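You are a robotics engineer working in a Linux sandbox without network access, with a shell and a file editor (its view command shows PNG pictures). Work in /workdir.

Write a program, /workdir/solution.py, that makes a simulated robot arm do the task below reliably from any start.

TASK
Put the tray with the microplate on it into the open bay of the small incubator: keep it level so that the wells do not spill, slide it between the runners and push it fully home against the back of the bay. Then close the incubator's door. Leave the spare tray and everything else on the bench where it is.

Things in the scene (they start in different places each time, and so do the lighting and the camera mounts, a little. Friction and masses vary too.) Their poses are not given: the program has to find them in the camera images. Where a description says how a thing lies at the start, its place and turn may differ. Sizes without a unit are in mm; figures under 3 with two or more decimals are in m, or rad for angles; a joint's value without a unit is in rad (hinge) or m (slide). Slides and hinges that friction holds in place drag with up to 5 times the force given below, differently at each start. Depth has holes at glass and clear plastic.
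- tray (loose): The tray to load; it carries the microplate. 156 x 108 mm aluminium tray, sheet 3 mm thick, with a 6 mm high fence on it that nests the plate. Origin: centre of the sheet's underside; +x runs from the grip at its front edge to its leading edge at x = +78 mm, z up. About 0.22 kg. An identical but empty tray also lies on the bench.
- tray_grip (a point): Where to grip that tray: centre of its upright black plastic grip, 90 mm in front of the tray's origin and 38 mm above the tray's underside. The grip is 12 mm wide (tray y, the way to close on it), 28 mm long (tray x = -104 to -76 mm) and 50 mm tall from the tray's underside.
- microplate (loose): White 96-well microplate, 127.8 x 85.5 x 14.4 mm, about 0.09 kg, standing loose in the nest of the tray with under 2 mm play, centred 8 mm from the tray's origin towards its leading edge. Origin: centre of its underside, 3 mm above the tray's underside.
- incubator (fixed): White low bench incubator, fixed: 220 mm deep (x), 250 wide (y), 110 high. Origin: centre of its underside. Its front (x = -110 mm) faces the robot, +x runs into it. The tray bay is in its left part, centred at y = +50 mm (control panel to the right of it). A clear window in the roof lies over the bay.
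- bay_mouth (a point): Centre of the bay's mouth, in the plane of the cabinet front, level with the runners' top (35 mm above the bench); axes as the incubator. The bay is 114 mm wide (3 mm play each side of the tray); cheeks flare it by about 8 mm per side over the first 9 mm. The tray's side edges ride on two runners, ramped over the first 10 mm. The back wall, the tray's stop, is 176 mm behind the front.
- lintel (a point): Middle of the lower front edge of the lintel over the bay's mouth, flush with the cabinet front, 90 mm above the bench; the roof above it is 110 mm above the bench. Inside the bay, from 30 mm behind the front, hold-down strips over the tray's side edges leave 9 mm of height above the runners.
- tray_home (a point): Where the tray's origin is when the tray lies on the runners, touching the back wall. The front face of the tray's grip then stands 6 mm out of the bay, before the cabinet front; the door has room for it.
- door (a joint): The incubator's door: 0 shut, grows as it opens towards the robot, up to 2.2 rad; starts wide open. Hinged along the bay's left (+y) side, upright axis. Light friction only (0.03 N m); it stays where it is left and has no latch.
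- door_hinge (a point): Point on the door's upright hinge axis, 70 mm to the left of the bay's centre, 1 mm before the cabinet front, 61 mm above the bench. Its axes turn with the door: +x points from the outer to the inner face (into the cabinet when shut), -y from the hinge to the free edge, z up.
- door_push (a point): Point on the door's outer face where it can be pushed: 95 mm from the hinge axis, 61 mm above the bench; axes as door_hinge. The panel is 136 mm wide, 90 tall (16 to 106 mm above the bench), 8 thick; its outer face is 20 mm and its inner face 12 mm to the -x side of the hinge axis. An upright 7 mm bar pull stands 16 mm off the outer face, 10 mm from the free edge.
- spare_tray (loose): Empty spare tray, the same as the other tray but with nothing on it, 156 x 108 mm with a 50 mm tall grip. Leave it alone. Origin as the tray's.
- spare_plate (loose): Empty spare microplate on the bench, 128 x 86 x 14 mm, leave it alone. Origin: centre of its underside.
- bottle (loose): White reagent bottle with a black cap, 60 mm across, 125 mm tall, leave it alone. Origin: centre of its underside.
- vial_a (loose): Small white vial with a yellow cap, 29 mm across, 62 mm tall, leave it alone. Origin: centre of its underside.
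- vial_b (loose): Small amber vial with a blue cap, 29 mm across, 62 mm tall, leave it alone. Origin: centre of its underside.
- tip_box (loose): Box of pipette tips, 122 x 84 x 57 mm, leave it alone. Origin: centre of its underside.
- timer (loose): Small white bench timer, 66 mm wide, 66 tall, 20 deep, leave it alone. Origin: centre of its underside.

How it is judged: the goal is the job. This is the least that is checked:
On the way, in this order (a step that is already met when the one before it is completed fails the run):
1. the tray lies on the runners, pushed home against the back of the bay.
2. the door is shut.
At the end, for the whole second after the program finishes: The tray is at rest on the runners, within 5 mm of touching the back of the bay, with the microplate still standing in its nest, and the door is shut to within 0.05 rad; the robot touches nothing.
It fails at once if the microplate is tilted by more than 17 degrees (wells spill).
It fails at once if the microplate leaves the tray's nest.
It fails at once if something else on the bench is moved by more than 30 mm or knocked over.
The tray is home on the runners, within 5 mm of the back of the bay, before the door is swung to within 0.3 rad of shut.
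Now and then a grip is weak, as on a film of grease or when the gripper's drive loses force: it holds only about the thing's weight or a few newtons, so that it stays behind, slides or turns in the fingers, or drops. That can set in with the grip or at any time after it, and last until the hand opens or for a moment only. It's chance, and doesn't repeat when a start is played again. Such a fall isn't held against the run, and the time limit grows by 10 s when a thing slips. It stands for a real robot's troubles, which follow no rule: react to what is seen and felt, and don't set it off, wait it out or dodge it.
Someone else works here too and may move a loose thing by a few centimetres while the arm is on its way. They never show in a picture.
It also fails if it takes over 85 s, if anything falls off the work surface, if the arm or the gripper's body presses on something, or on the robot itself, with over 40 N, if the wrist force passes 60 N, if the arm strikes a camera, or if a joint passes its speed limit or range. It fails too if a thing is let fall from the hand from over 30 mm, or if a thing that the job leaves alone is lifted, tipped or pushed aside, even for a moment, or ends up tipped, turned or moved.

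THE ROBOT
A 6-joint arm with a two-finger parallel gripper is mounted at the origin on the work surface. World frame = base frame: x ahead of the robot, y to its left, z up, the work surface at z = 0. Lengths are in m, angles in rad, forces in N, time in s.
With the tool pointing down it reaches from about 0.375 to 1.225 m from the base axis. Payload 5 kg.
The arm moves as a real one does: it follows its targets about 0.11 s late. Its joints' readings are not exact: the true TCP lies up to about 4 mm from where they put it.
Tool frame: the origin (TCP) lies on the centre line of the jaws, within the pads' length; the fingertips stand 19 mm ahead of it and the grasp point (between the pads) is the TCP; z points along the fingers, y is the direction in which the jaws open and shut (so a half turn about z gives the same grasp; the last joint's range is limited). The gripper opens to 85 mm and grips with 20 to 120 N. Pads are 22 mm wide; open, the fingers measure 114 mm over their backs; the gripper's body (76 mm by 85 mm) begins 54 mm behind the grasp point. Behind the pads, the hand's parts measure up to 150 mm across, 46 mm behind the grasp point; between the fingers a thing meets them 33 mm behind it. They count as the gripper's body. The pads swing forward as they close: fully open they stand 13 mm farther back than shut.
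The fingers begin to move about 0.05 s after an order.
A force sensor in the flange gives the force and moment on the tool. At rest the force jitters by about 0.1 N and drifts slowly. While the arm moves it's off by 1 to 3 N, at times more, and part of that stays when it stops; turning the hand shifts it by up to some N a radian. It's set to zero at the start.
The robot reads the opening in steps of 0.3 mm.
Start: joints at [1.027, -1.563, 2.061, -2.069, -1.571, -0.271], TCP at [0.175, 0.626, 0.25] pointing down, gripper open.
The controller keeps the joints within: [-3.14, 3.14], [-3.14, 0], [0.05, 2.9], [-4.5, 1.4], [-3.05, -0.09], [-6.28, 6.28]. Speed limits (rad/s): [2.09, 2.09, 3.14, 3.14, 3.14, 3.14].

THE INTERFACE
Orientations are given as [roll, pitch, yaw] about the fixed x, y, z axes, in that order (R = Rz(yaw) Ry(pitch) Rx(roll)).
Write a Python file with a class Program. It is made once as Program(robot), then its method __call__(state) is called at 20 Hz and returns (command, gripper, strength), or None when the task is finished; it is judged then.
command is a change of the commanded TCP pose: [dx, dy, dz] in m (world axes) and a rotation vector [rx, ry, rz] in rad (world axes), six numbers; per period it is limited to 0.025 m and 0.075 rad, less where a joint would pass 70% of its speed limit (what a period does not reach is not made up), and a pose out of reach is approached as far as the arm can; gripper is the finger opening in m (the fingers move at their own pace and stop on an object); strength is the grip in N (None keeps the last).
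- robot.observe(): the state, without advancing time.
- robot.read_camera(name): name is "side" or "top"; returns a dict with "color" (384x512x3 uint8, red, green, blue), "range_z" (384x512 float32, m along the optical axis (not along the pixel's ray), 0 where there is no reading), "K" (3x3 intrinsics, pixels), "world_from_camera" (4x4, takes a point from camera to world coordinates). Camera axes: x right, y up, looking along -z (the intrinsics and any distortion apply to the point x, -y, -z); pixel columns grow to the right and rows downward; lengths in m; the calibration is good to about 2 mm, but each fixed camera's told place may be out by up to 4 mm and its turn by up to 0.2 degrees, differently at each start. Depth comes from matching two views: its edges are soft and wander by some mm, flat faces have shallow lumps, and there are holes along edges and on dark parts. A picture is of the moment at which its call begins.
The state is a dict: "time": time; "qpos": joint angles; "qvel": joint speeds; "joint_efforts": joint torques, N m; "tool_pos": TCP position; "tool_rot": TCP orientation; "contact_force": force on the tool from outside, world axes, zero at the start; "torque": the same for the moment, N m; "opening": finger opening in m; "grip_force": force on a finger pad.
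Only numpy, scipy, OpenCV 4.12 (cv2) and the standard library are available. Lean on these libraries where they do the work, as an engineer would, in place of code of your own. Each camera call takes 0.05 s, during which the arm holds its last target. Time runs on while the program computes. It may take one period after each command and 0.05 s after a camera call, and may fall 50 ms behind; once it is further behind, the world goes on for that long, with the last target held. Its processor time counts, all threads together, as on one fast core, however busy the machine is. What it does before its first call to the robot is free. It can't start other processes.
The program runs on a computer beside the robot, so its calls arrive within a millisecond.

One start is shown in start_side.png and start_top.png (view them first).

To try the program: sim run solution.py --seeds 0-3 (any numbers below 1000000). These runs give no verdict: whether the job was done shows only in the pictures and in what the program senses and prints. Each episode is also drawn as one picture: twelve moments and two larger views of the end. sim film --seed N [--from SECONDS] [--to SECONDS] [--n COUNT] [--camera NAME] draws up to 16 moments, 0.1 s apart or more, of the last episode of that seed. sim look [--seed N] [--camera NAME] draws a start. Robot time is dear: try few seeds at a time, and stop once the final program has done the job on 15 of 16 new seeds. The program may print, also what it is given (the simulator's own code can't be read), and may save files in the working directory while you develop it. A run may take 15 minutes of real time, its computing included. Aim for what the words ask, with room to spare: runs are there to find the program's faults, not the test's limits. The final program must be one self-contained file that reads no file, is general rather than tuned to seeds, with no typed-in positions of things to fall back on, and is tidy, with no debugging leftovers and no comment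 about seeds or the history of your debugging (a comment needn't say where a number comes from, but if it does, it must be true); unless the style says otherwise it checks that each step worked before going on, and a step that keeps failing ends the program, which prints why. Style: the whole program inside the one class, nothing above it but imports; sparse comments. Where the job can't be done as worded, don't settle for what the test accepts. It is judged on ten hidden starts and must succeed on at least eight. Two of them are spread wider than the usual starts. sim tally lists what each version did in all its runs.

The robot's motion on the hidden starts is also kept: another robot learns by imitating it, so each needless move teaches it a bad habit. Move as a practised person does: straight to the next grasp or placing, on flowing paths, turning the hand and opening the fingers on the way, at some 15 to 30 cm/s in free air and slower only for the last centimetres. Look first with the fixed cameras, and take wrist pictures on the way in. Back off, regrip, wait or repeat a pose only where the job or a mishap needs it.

View /workdir/start_side.png

View /workdir/start_top.png

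```bash
cd /workdir; ls -la; sim --help; sim run --help; sim film --help; sim look --help; python3 -c "import numpy, scipy, cv2; print(numpy.__version__, scipy.__version__, cv2.__version__)"; nproc; python3 -c "import matplotlib"
```

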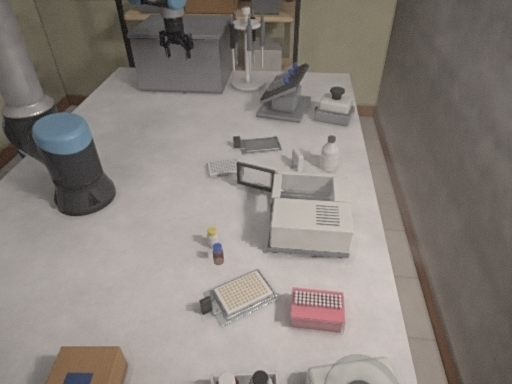

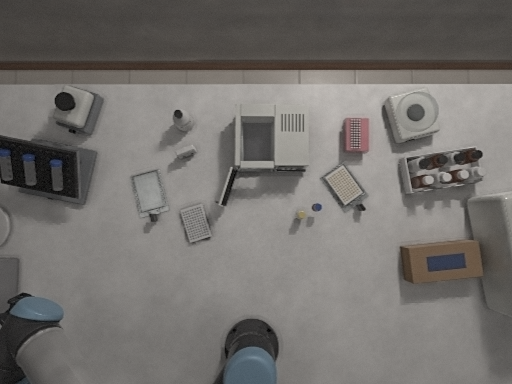

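```text
total 488
drwxr-xr-x  3 agent agent   4096 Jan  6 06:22 .
drwxr-xr-x 23 root  root    4096 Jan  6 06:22 ..
drwxr-xr-x  2 agent agent   4096 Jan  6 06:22 pics
-rw-r--r--  1 agent agent 248246 Jan  1  1970 start_side.png
-rw-r--r--  1 agent agent 236783 Jan  1  1970 start_top.png
usage: sim [-h] {run,look,film,tally} ...

positional arguments:
  {run,look,film,tally}

options:
  -h, --help            show this help message and exit
usage: sim run [-h] [--seeds SEEDS] [--film] program

positional arguments:
  program

options:
  -h, --help     show this help message and exit
  --seeds SEEDS
  --film
usage: sim film [-h] [--seed SEED] [--from START] [--to STOP] [--n N]
                [--camera CAMERA]

options:
  -h, --help       show this help message and exit
  --seed SEED
  --from START
  --to STOP
  --n N
  --camera CAMERA
usage: sim look [-h] [--seed SEED] [--camera CAMERA]

options:
  -h, --help       show this help message and exit
  --seed SEED
  --camera CAMERA
2.3.5 1.16.1 4.12.0
4
Traceback (most recent call last):
  File "<string>", line 1, in <module>
    import matplotlib
ModuleNotFoundError: No module named 'matplotlib'
```

```bash
cd /workdir; mkdir -p data dev; cat > dev/grab.py <<'E'
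import numpy as np, os, pickle, time
class Program:
    def __init__(s, robot):
        s.r=robot
    def __call__(s, st):
        d={'state':st}
        for n in ('top','side'):
            d[n]=[s.r.read_camera(n) for i in range(3)]
        k=len(os.listdir('/workdir/data'))
        pickle.dump(d,open('/workdir/data/g%d.pkl'%k,'wb'))
        print(k,st)
        for n in ('top','side'): print(d[n][0]['K'],d[n][0]['world_from_camera'])
        return None
E
time sim run dev/grab.py --seeds 0-1; ls data pics; sim tally
```

```text
seed 0: ran (1.6 s)
  peaks (forces smoothed over 0.04 s; joint_speed as a share of its limit): {'wrist_N': 0.04, 'joint_speed': 0.0}
  printed:
    1 {'time': 0.0, 'qpos': array([ 1.02699447, -1.56330291,  2.06121047, -2.06879783, -1.57080055,
           -0.2710144 ]), 'qvel': array([ 1.97355889e-04, -3.77470325e-04, -3.27558817e-04, -1.27849883e-03,
           -7.66502532e-04,  7.49800052e-05]), 'joint_efforts': array([ 4.40464336e-03, -4.21680014e+01, -4.14544183e+01, -4.13325225e+00,
           -8.01888227e-03,  2.21554888e-03]), 'tool_pos': array([0.17513914, 0.62597231, 0.2503412 ]), 'tool_rot': array([ 3.14156344e+00, -8.93793107e-05,  1.29800887e+00]), 'contact_force': array([0., 0., 0.]), 'torque': array([-3.11766288e-05, -4.38665128e-04,  2.65353098e-04]), 'grip_force': 0.0, 'opening': 0.085408}
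    [[343.13833845   0.         257.13792621]
     [  0.         343.13833845 191.40253061]
     [  0.           0.           1.        ]] [[-0.00591656  0.9935031  -0.11365113  0.43492778]
     [-0.99998024 -0.00563668  0.00278383 -0.02041554]
     [ 0.00212513  0.11366536  0.99351682  1.21375551]
     [ 0.          0.          0.          1.        ]]
    [[381.00780332   0.         253.32860556]
     [  0.         381.00780332 191.74741354]
     [  0.           0.           1.        ]] [[ 0.99326985 -0.07611685  0.0872997   0.66675759]
     [ 0.11547287  0.59220521 -0.79747038 -0.92867031]
     [ 0.0090016   0.80218402  0.59700901  0.76021117]
     [ 0.          0.          0.          1.        ]]
seed 1: ran (1.6 s)
  peaks (forces smoothed over 0.04 s; joint_speed as a share of its limit): {'wrist_N': 0.04, 'joint_speed': 0.0}
  printed:
    0 {'time': 0.0, 'qpos': array([ 1.02700118, -1.56329676,  2.06120112, -2.0688045 , -1.57079866,
           -0.27099666]), 'qvel': array([-3.21350499e-04, -1.18184977e-05, -2.16927687e-04, -9.97535367e-04,
            6.76895434e-04,  7.29468348e-04]), 'joint_efforts': array([ 5.57935928e-03, -4.21751049e+01, -4.14517372e+01, -4.13244777e+00,
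           -2.03279139e-03,  5.09328160e-03]), 'tool_pos': array([0.17513828, 0.62598002, 0.25034397]), 'tool_rot': array([ 3.14156262e+00, -9.94083308e-05,  1.29799784e+00]), 'contact_force': array([0., 0., 0.]), 'torque': array([0.00508438, 0.00338939, 0.00191585]), 'grip_force': 0.0, 'opening': 0.085408}
    [[343.13833845   0.         257.13792621]
     [  0.         343.13833845 191.40253061]
     [  0.           0.           1.        ]] [[-2.01201689e-02  9.92236181e-01 -1.22729542e-01  4.19895312e-01]
     [-9.99795755e-01 -2.02017932e-02  5.79398590e-04 -1.05979599e-02]
     [-1.90445658e-03  1.22716133e-01  9.92439985e-01  1.23640290e+00]
     [ 0.00000000e+00  0.00000000e+00  0.00000000e+00  1.00000000e+00]]
    [[381.00780332   0.         253.32860556]
     [  0.         381.00780332 191.74741354]
     [  0.           0.           1.        ]] [[ 0.99524961 -0.04029771  0.0886245   0.66626849]
     [ 0.0948754   0.60564379 -0.79005966 -0.9141335 ]
     [-0.02183728  0.79471485  0.60659     0.77438917]
     [ 0.          0.          0.          1.        ]]
2 run
data:
g0.pkl
g1.pkl

pics:
version 1, dev/grab.py: 2 runs, on seeds 0-1; peak wrist force 0 N, highest fall 0 mm, largest shift of a thing to be left alone 0 mm
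The program as it stands hasn't run.

real	0m22.562s
user	0m0.082s
sys	0m0.042s
```

```bash
cd /workdir; mv data/g1.pkl data/s0.pkl; mv data/g0.pkl data/s1.pkl; cat > dev/grab.py <<'E'
import numpy as np, os, pickle, time
class Program:
    def __init__(s, robot):
        s.r=robot
    def __call__(s, st):
        d={'state':st}
        for n in ('top','side'):
            d[n]=[s.r.read_camera(n) for i in range(3)]
        k='%.5f'%d['top'][0]['world_from_camera'][0,3]
        pickle.dump(d,open('/workdir/data/g%s.pkl'%k,'wb'))
        print('KEY',k)
        return None
E
sim run dev/grab.py --seeds 2-11 > dev/o.txt; python3 - <<'E'
import re,os
t=open('/workdir/dev/o.txt').read()
for s,k in re.findall(r'seed (\d+):.*?KEY (\S+)',t,re.S): os.rename(f'/workdir/data/g{k}.pkl',f'/workdir/data/s{s}.pkl')
E
ls data pics
cat > dev/view.py <<'E'
import pickle,cv2,numpy as np
for cam in('top','side'):
    ims=[pickle.load(open(f'data/s{i}.pkl','rb'))[cam][0]['color'][...,::-1] for i in range(12)]
    cv2.imwrite(f'pics/all_{cam}.png',np.vstack([np.hstack(ims[i*3:i*3+3]) for i in range(4)]))
E
python3 dev/view.py
```

View /workdir/pics/all_top.png

View /workdir/pics/all_side.png

```text
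data:
s0.pkl
s1.pkl
s10.pkl
s11.pkl
s2.pkl
s3.pkl
s4.pkl
s5.pkl
s6.pkl
s7.pkl
s8.pkl
s9.pkl

pics:
```

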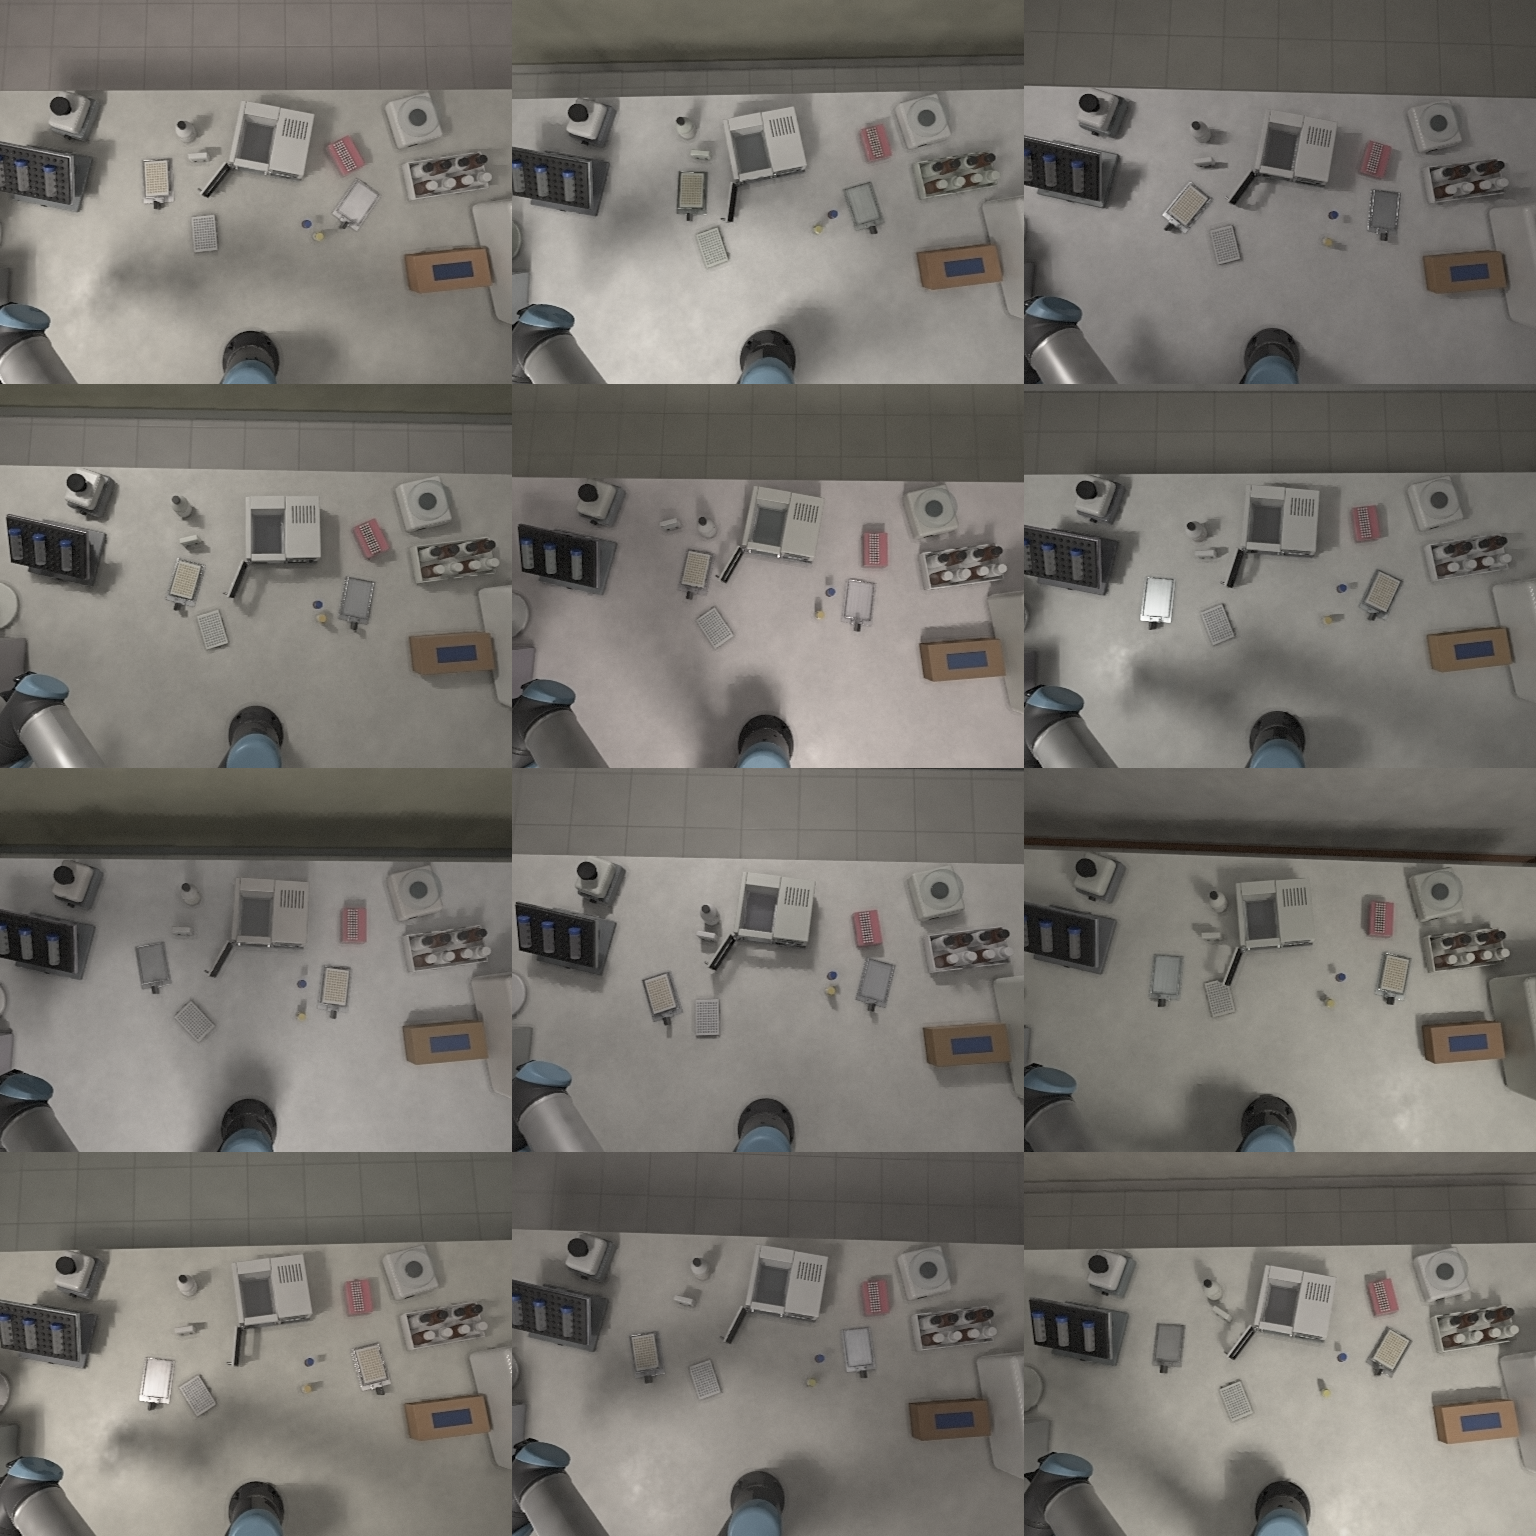

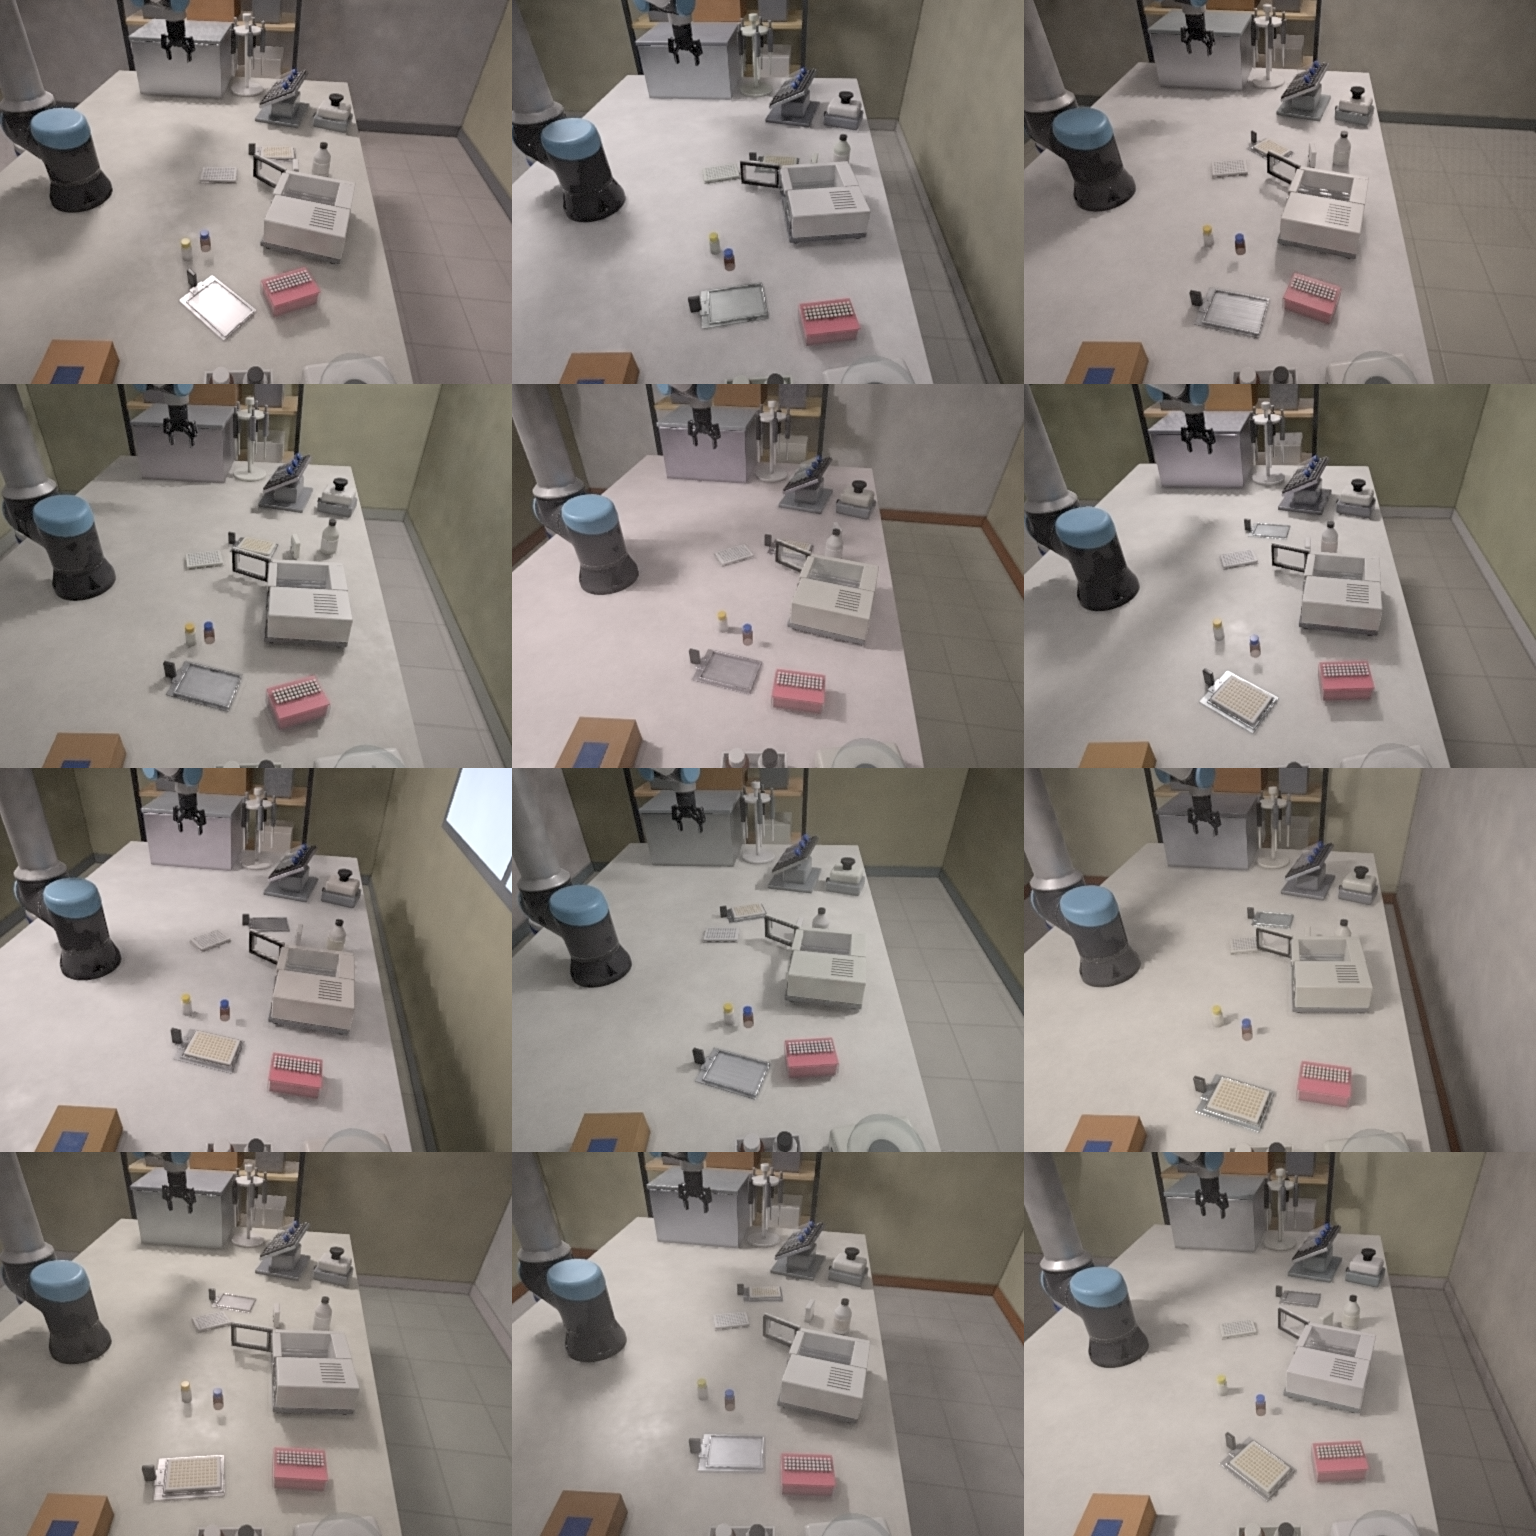

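```bash
cd /workdir; cat > dev/common.py <<'E'
import pickle,cv2,numpy as np
def load(i): return pickle.load(open(f'/workdir/data/s{i}.pkl','rb'))
def cloud(c):
    K,T,z=c['K'],c['world_from_camera'],c['range_z']
    v,u=np.mgrid[:384,:512]
    p=np.stack([(u-K[0,2])/K[0,0]*z,-(v-K[1,2])/K[1,1]*z,-z],-1)
    return p@T[:3,:3].T+T[:3,3], z>0
def hcol(P,ok,lo=-.01,hi=.13):
    h=cv2.applyColorMap(np.clip((P[...,2]-lo)/(hi-lo)*255,0,255).astype(np.uint8),cv2.COLORMAP_TURBO); h[~ok]=0; return h
E
cat > dev/v2.py <<'E'
from common import *
rows=[]
for i in (0,5):
    c=load(i)['top'][0]; P,ok=cloud(c)
    s=np.s_[80:270,120:410]
    rows.append(np.hstack([cv2.resize(a[s],None,fx=3.3,fy=3.3,interpolation=cv2.INTER_CUBIC if k==0 else 0) for k,a in enumerate((c['color'][...,::-1],hcol(P,ok)))]))
cv2.imwrite('pics/a.png',np.vstack(rows))
rows=[]
for i in (0,5):
    c=load(i)['side'][0]; P,ok=cloud(c)
    s=np.s_[125:360,160:380]
    rows.append(np.hstack([cv2.resize(a[s],None,fx=3.6,fy=3.6,interpolation=cv2.INTER_CUBIC if k==0 else 0) for k,a in enumerate((c['color'][...,::-1],hcol(P,ok)))]))
cv2.imwrite('pics/b.png',np.vstack(rows))
for i in range(12):
  d=load(i)
  for cam in('top','side'):
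    P,ok=cloud(d[cam][0]); m=ok&(abs(P[...,2])<.015)&(P[...,0]>.2)&(P[...,0]<.9)&(abs(P[...,1])<.5)
    A=np.c_[P[m][:,0]-.6,P[m][:,1],np.ones(m.sum())]; z=P[m][:,2]
    k=np.ones(len(z),bool)
    for _ in range(4):
        w=np.linalg.lstsq(A[k],z[k],rcond=None)[0]; r=z-A@w; k=abs(r)<2.5*r[k].std()
    z0,z1=d[cam][0]['range_z'],d[cam][1]['range_z']; mm=m&(z1>0)
    print(i,cam,np.round(w*1000,1),'sd',round(r[k].std()*1000,2),'frame diff',round((z0-z1)[mm].std()*1000,2), np.std(d[cam][0]['color'].astype(float)-d[cam][1]['color']).round(2))
E
python3 dev/v2.py
```

View /workdir/pics/a.png

View /workdir/pics/b.png

```text
0 top [ 0.7  0.7 -0.4] sd 2.92 frame diff 3.81 2.05
0 side [-3.   2.1  3.1] sd 2.32 frame diff 4.19 2.68
1 top [-0.7  3.8 -5.3] sd 2.98 frame diff 3.92 2.11
1 side [-2.3 -0.8 -2.5] sd 2.4 frame diff 3.99 2.74
2 top [ 3.1 -0.8  2.1] sd 2.92 frame diff 3.87 2.26
2 side [ 2.8  0.4 -7.5] sd 2.43 frame diff 4.14 2.75
3 top [ 0.1 -2.4  4. ] sd 2.95 frame diff 3.82 2.16
3 side [ 1.1 -3.  -2.8] sd 2.26 frame diff 3.84 2.67
4 top [-1.2 -0.1  1.1] sd 2.98 frame diff 3.84 2.22
4 side [-0.7  1.3 -0.4] sd 2.41 frame diff 4.17 2.53
5 top [0.1 0.7 4.3] sd 2.87 frame diff 3.78 2.23
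5 side [0.5 2.3 1.6] sd 2.24 frame diff 3.93 2.73
6 top [ 0.7 -3.5  2.6] sd 2.9 frame diff 3.77 2.32
6 side [ 2.7 -0.3 -1.8] sd 2.35 frame diff 4.21 2.61
7 top [ 2.3 -1.   5.6] sd 2.85 frame diff 3.69 2.16
7 side [-0.4  0.  -0.8] sd 2.27 frame diff 4.1 2.69
8 top [0.7 0.3 0.4] sd 2.88 frame diff 3.78 2.33
8 side [-1.8 -1.4  0.6] sd 2.43 frame diff 4.12 2.44
9 top [ 0.7 -0.2  0.9] sd 2.92 frame diff 3.9 2.08
9 side [-1.4  2.6  1.8] sd 2.21 frame diff 3.98 2.62
10 top [-1.1  1.8  2.6] sd 2.96 frame diff 3.85 2.22
10 side [-1.   2.9  1.9] sd 2.35 frame diff 4.11 2.6
11 top [-2.5 -1.  -6.9] sd 2.95 frame diff 3.96 2.18
11 side [-0.4  2.7  6.1] sd 2.32 frame diff 4.04 2.5
```

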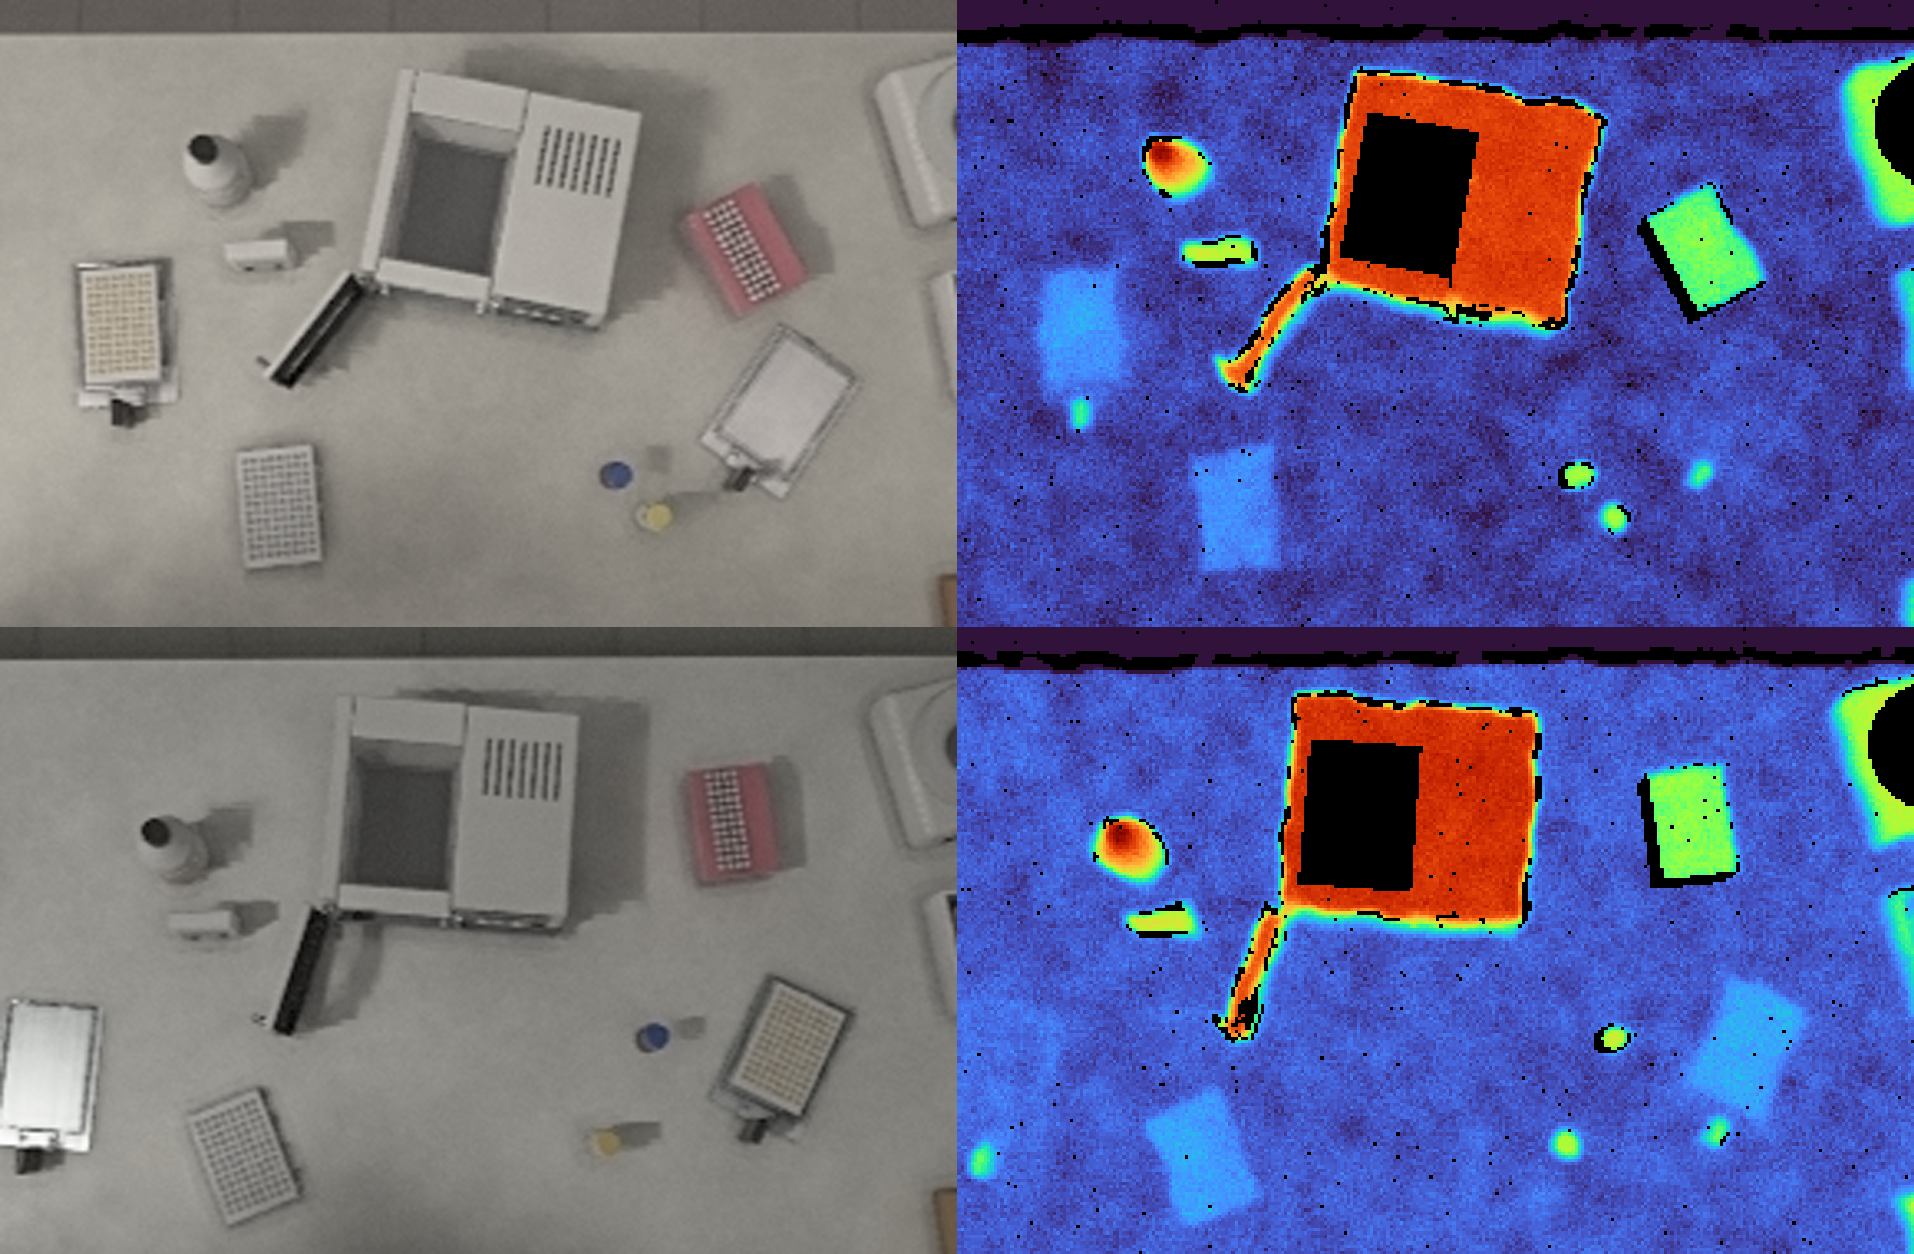

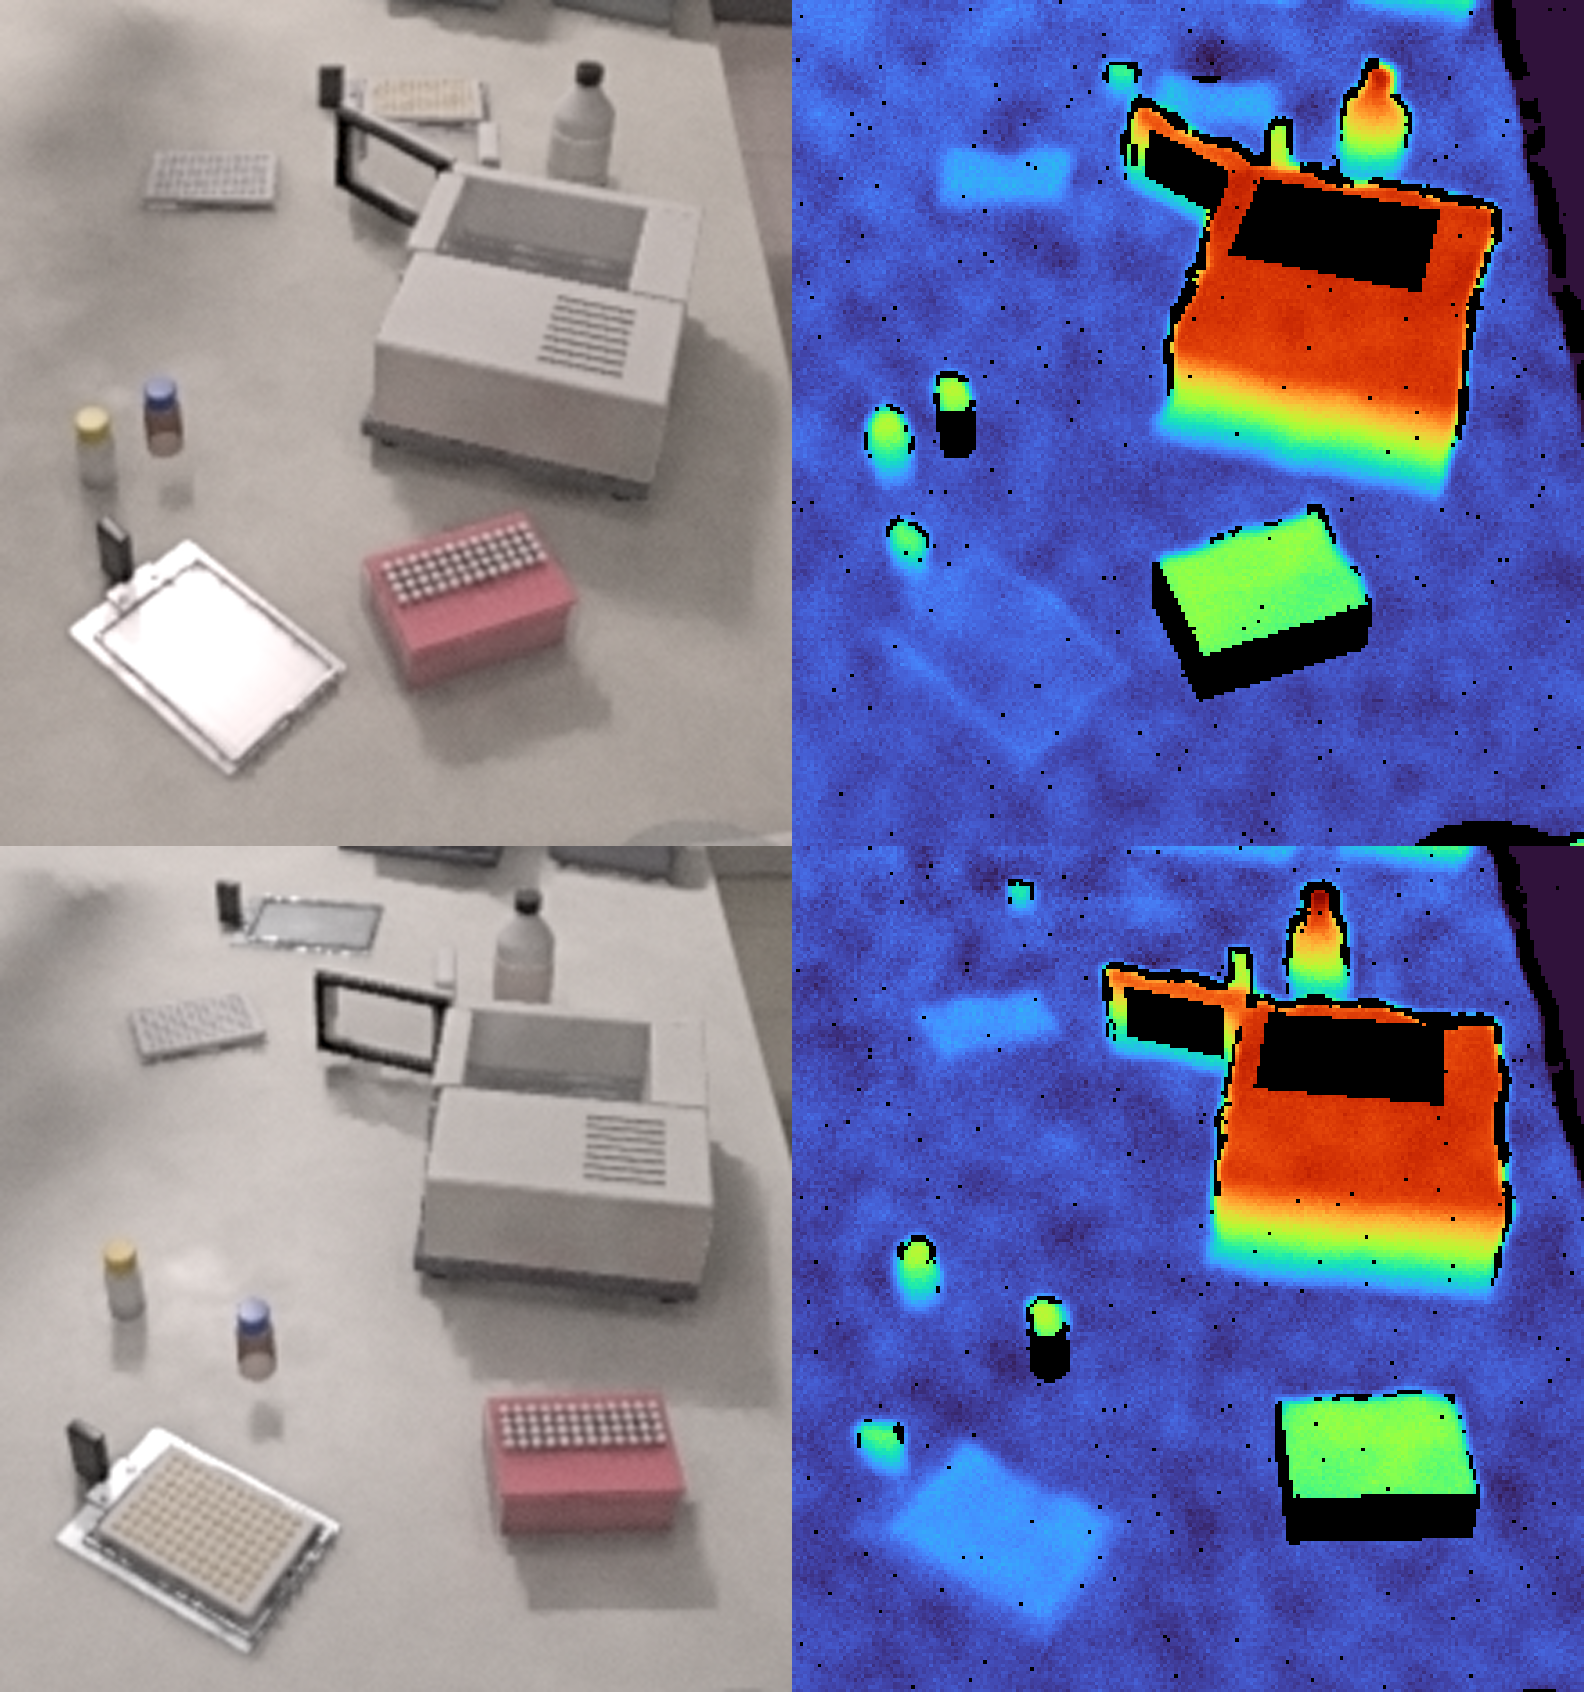

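```bash
cd /workdir; cat >> dev/common.py <<'E'
def proj(c,p):
    K,T=c['K'],c['world_from_camera']; q=(p-T[:3,3])@T[:3,:3]
    return np.stack([K[0,2]+K[0,0]*q[...,0]/-q[...,2],K[1,2]+K[1,1]*q[...,1]/q[...,2]],-1)
def rot(a): return np.array([[np.cos(a),-np.sin(a)],[np.sin(a),np.cos(a)]])
def ortho(c,img,pose,z,xr,yr,res=.0005,interp=cv2.INTER_CUBIC):
    X,Y=np.meshgrid(np.arange(xr[1],xr[0],-res),np.arange(yr[1],yr[0],-res),indexing='ij')
    p=np.stack([X,Y],-1)@rot(pose[2]).T+pose[:2]
    uv=proj(c,np.dstack([p,np.full(X.shape,z)])).astype(np.float32)
    return cv2.remap(img,uv[...,0],uv[...,1],interp)
def onplane(c,uv,z):
    K,T=c['K'],c['world_from_camera']
    d=np.stack([(uv[...,0]-K[0,2])/K[0,0],-(uv[...,1]-K[1,2])/K[1,1],-np.ones(uv.shape[:-1])],-1)@T[:3,:3].T
    return T[:3,3]+d*((z-T[2,3])/d[...,2])[...,None]
E
cat > dev/v3.py <<'E'
from common import *
from scipy.optimize import least_squares
from scipy import ndimage as ni
acc={'top':[],'side':[]}
for i in range(12):
  d=load(i)
  if i==0: print(d['top'][0].keys())
  for cam in ('top','side'):
    c=d[cam][0]; P,ok=cloud(c)
    hole=cv2.morphologyEx((~ok).astype(np.uint8),cv2.MORPH_OPEN,np.ones((3,3)))
    lab,n=ni.label(hole); best=None
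    for k in range(1,n+1):
        m=lab==k
        if m.sum()<300: continue
        ring=ni.binary_dilation(m,iterations=3)&ok
        f=(abs(P[ring][:,2]-.11)<.012).mean()
        if best is None or f>best[0]: best=f,m
    m=best[1]
    v,u=np.nonzero(m[:,1:]!=m[:,:-1]); e1=np.c_[u+.5,v]
    v,u=np.nonzero(m[1:]!=m[:-1]); e2=np.c_[u,v+.5]
    p=onplane(c,np.r_[e1,e2],.11)[:,:2]
    def f(x):
        q=abs((p-x[:2])@rot(x[2]))-x[3:]
        return q.max(1)
    r=least_squares(f,[*p.mean(0),0,.07,.055],loss='soft_l1',f_scale=.001); x=r.x
    print(i,cam,round(best[0],2),np.round(x[:2]*1000,1),np.degrees(x[2]).round(2),np.round(x[3:]*2000,1),r.fun.std().round(4))
    acc[cam].append(ortho(c,c['color'][...,::-1],x,.11,(-.16,.16),(-.22,.12),.0004))
cv2.imwrite('pics/a.png',np.hstack([np.mean(acc[k],0).astype(np.uint8) for k in acc]))
E
python3 dev/v3.py
```

View /workdir/pics/a.png

```text
dict_keys(['color', 'range_z', 'K', 'world_from_camera'])
0 top 0.99 [737.6 -22.3] -11.21 [151.5 113.9] 0.0008
0 side 0.98 [734.7 -25.3] -11.32 [151.2 112.7] 0.0011
1 top 0.99 [705.3  47.7] 10.26 [151.  113.4] 0.0009
1 side 0.95 [711.   34.9] 10.0 [150.1 111.9] 0.0013
2 top 1.0 [717.  -19.7] -9.37 [151.9 113.9] 0.0009
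2 side 0.74 [716.2 -18.2] -8.25 [151.5 114.9] 0.0066
3 top 1.0 [693.2 -30.4] 2.17 [152.9 113.1] 0.0009
3 side 0.91 [694.4 -33.8] 1.65 [150.6 111. ] 0.0012
4 top 1.0 [745.9  -0.9] -9.65 [150.7 113.2] 0.0009
4 side 0.94 [747.9  -1.4] -9.45 [151.  112.5] 0.0012
5 top 1.0 [736.4  30.1] -4.95 [151.2 113.4] 0.0009
5 side 0.83 [742.2  31.8] -4.63 [159.4 114.2] 0.0099
6 top 1.0 [719.7 -17.6] -2.64 [151.2 113.5] 0.001
6 side 0.95 [724.  -15.7] -2.53 [151.5 112. ] 0.0012
7 top 1.0 [727.   37.9] -6.07 [151.4 113.6] 0.0009
7 side 0.89 [726.9  39.3] -5.81 [151.  112.2] 0.0013
8 top 0.99 [702.3  44.2] 6.46 [151.8 113.9] 0.0009
8 side 0.97 [702.2  37.8] 6.98 [151.1 110.6] 0.0005
9 top 0.98 [736.4 -22.8] 6.21 [151.4 113.5] 0.0009
9 side 0.97 [729.3 -23.9] 6.34 [150.9 112.2] 0.0013
10 top 1.0 [748.8 -31.1] -8.07 [151.  113.7] 0.0009
10 side 0.95 [749.1 -23.2] -7.76 [151.8 113.9] 0.0033
11 top 0.92 [ 7.014e+02 -7.000e-01] -10.65 [151.3 113.8] 0.0009
11 side 0.99 [707.2   2.1] -10.77 [151.4 113.3] 0.0012
```

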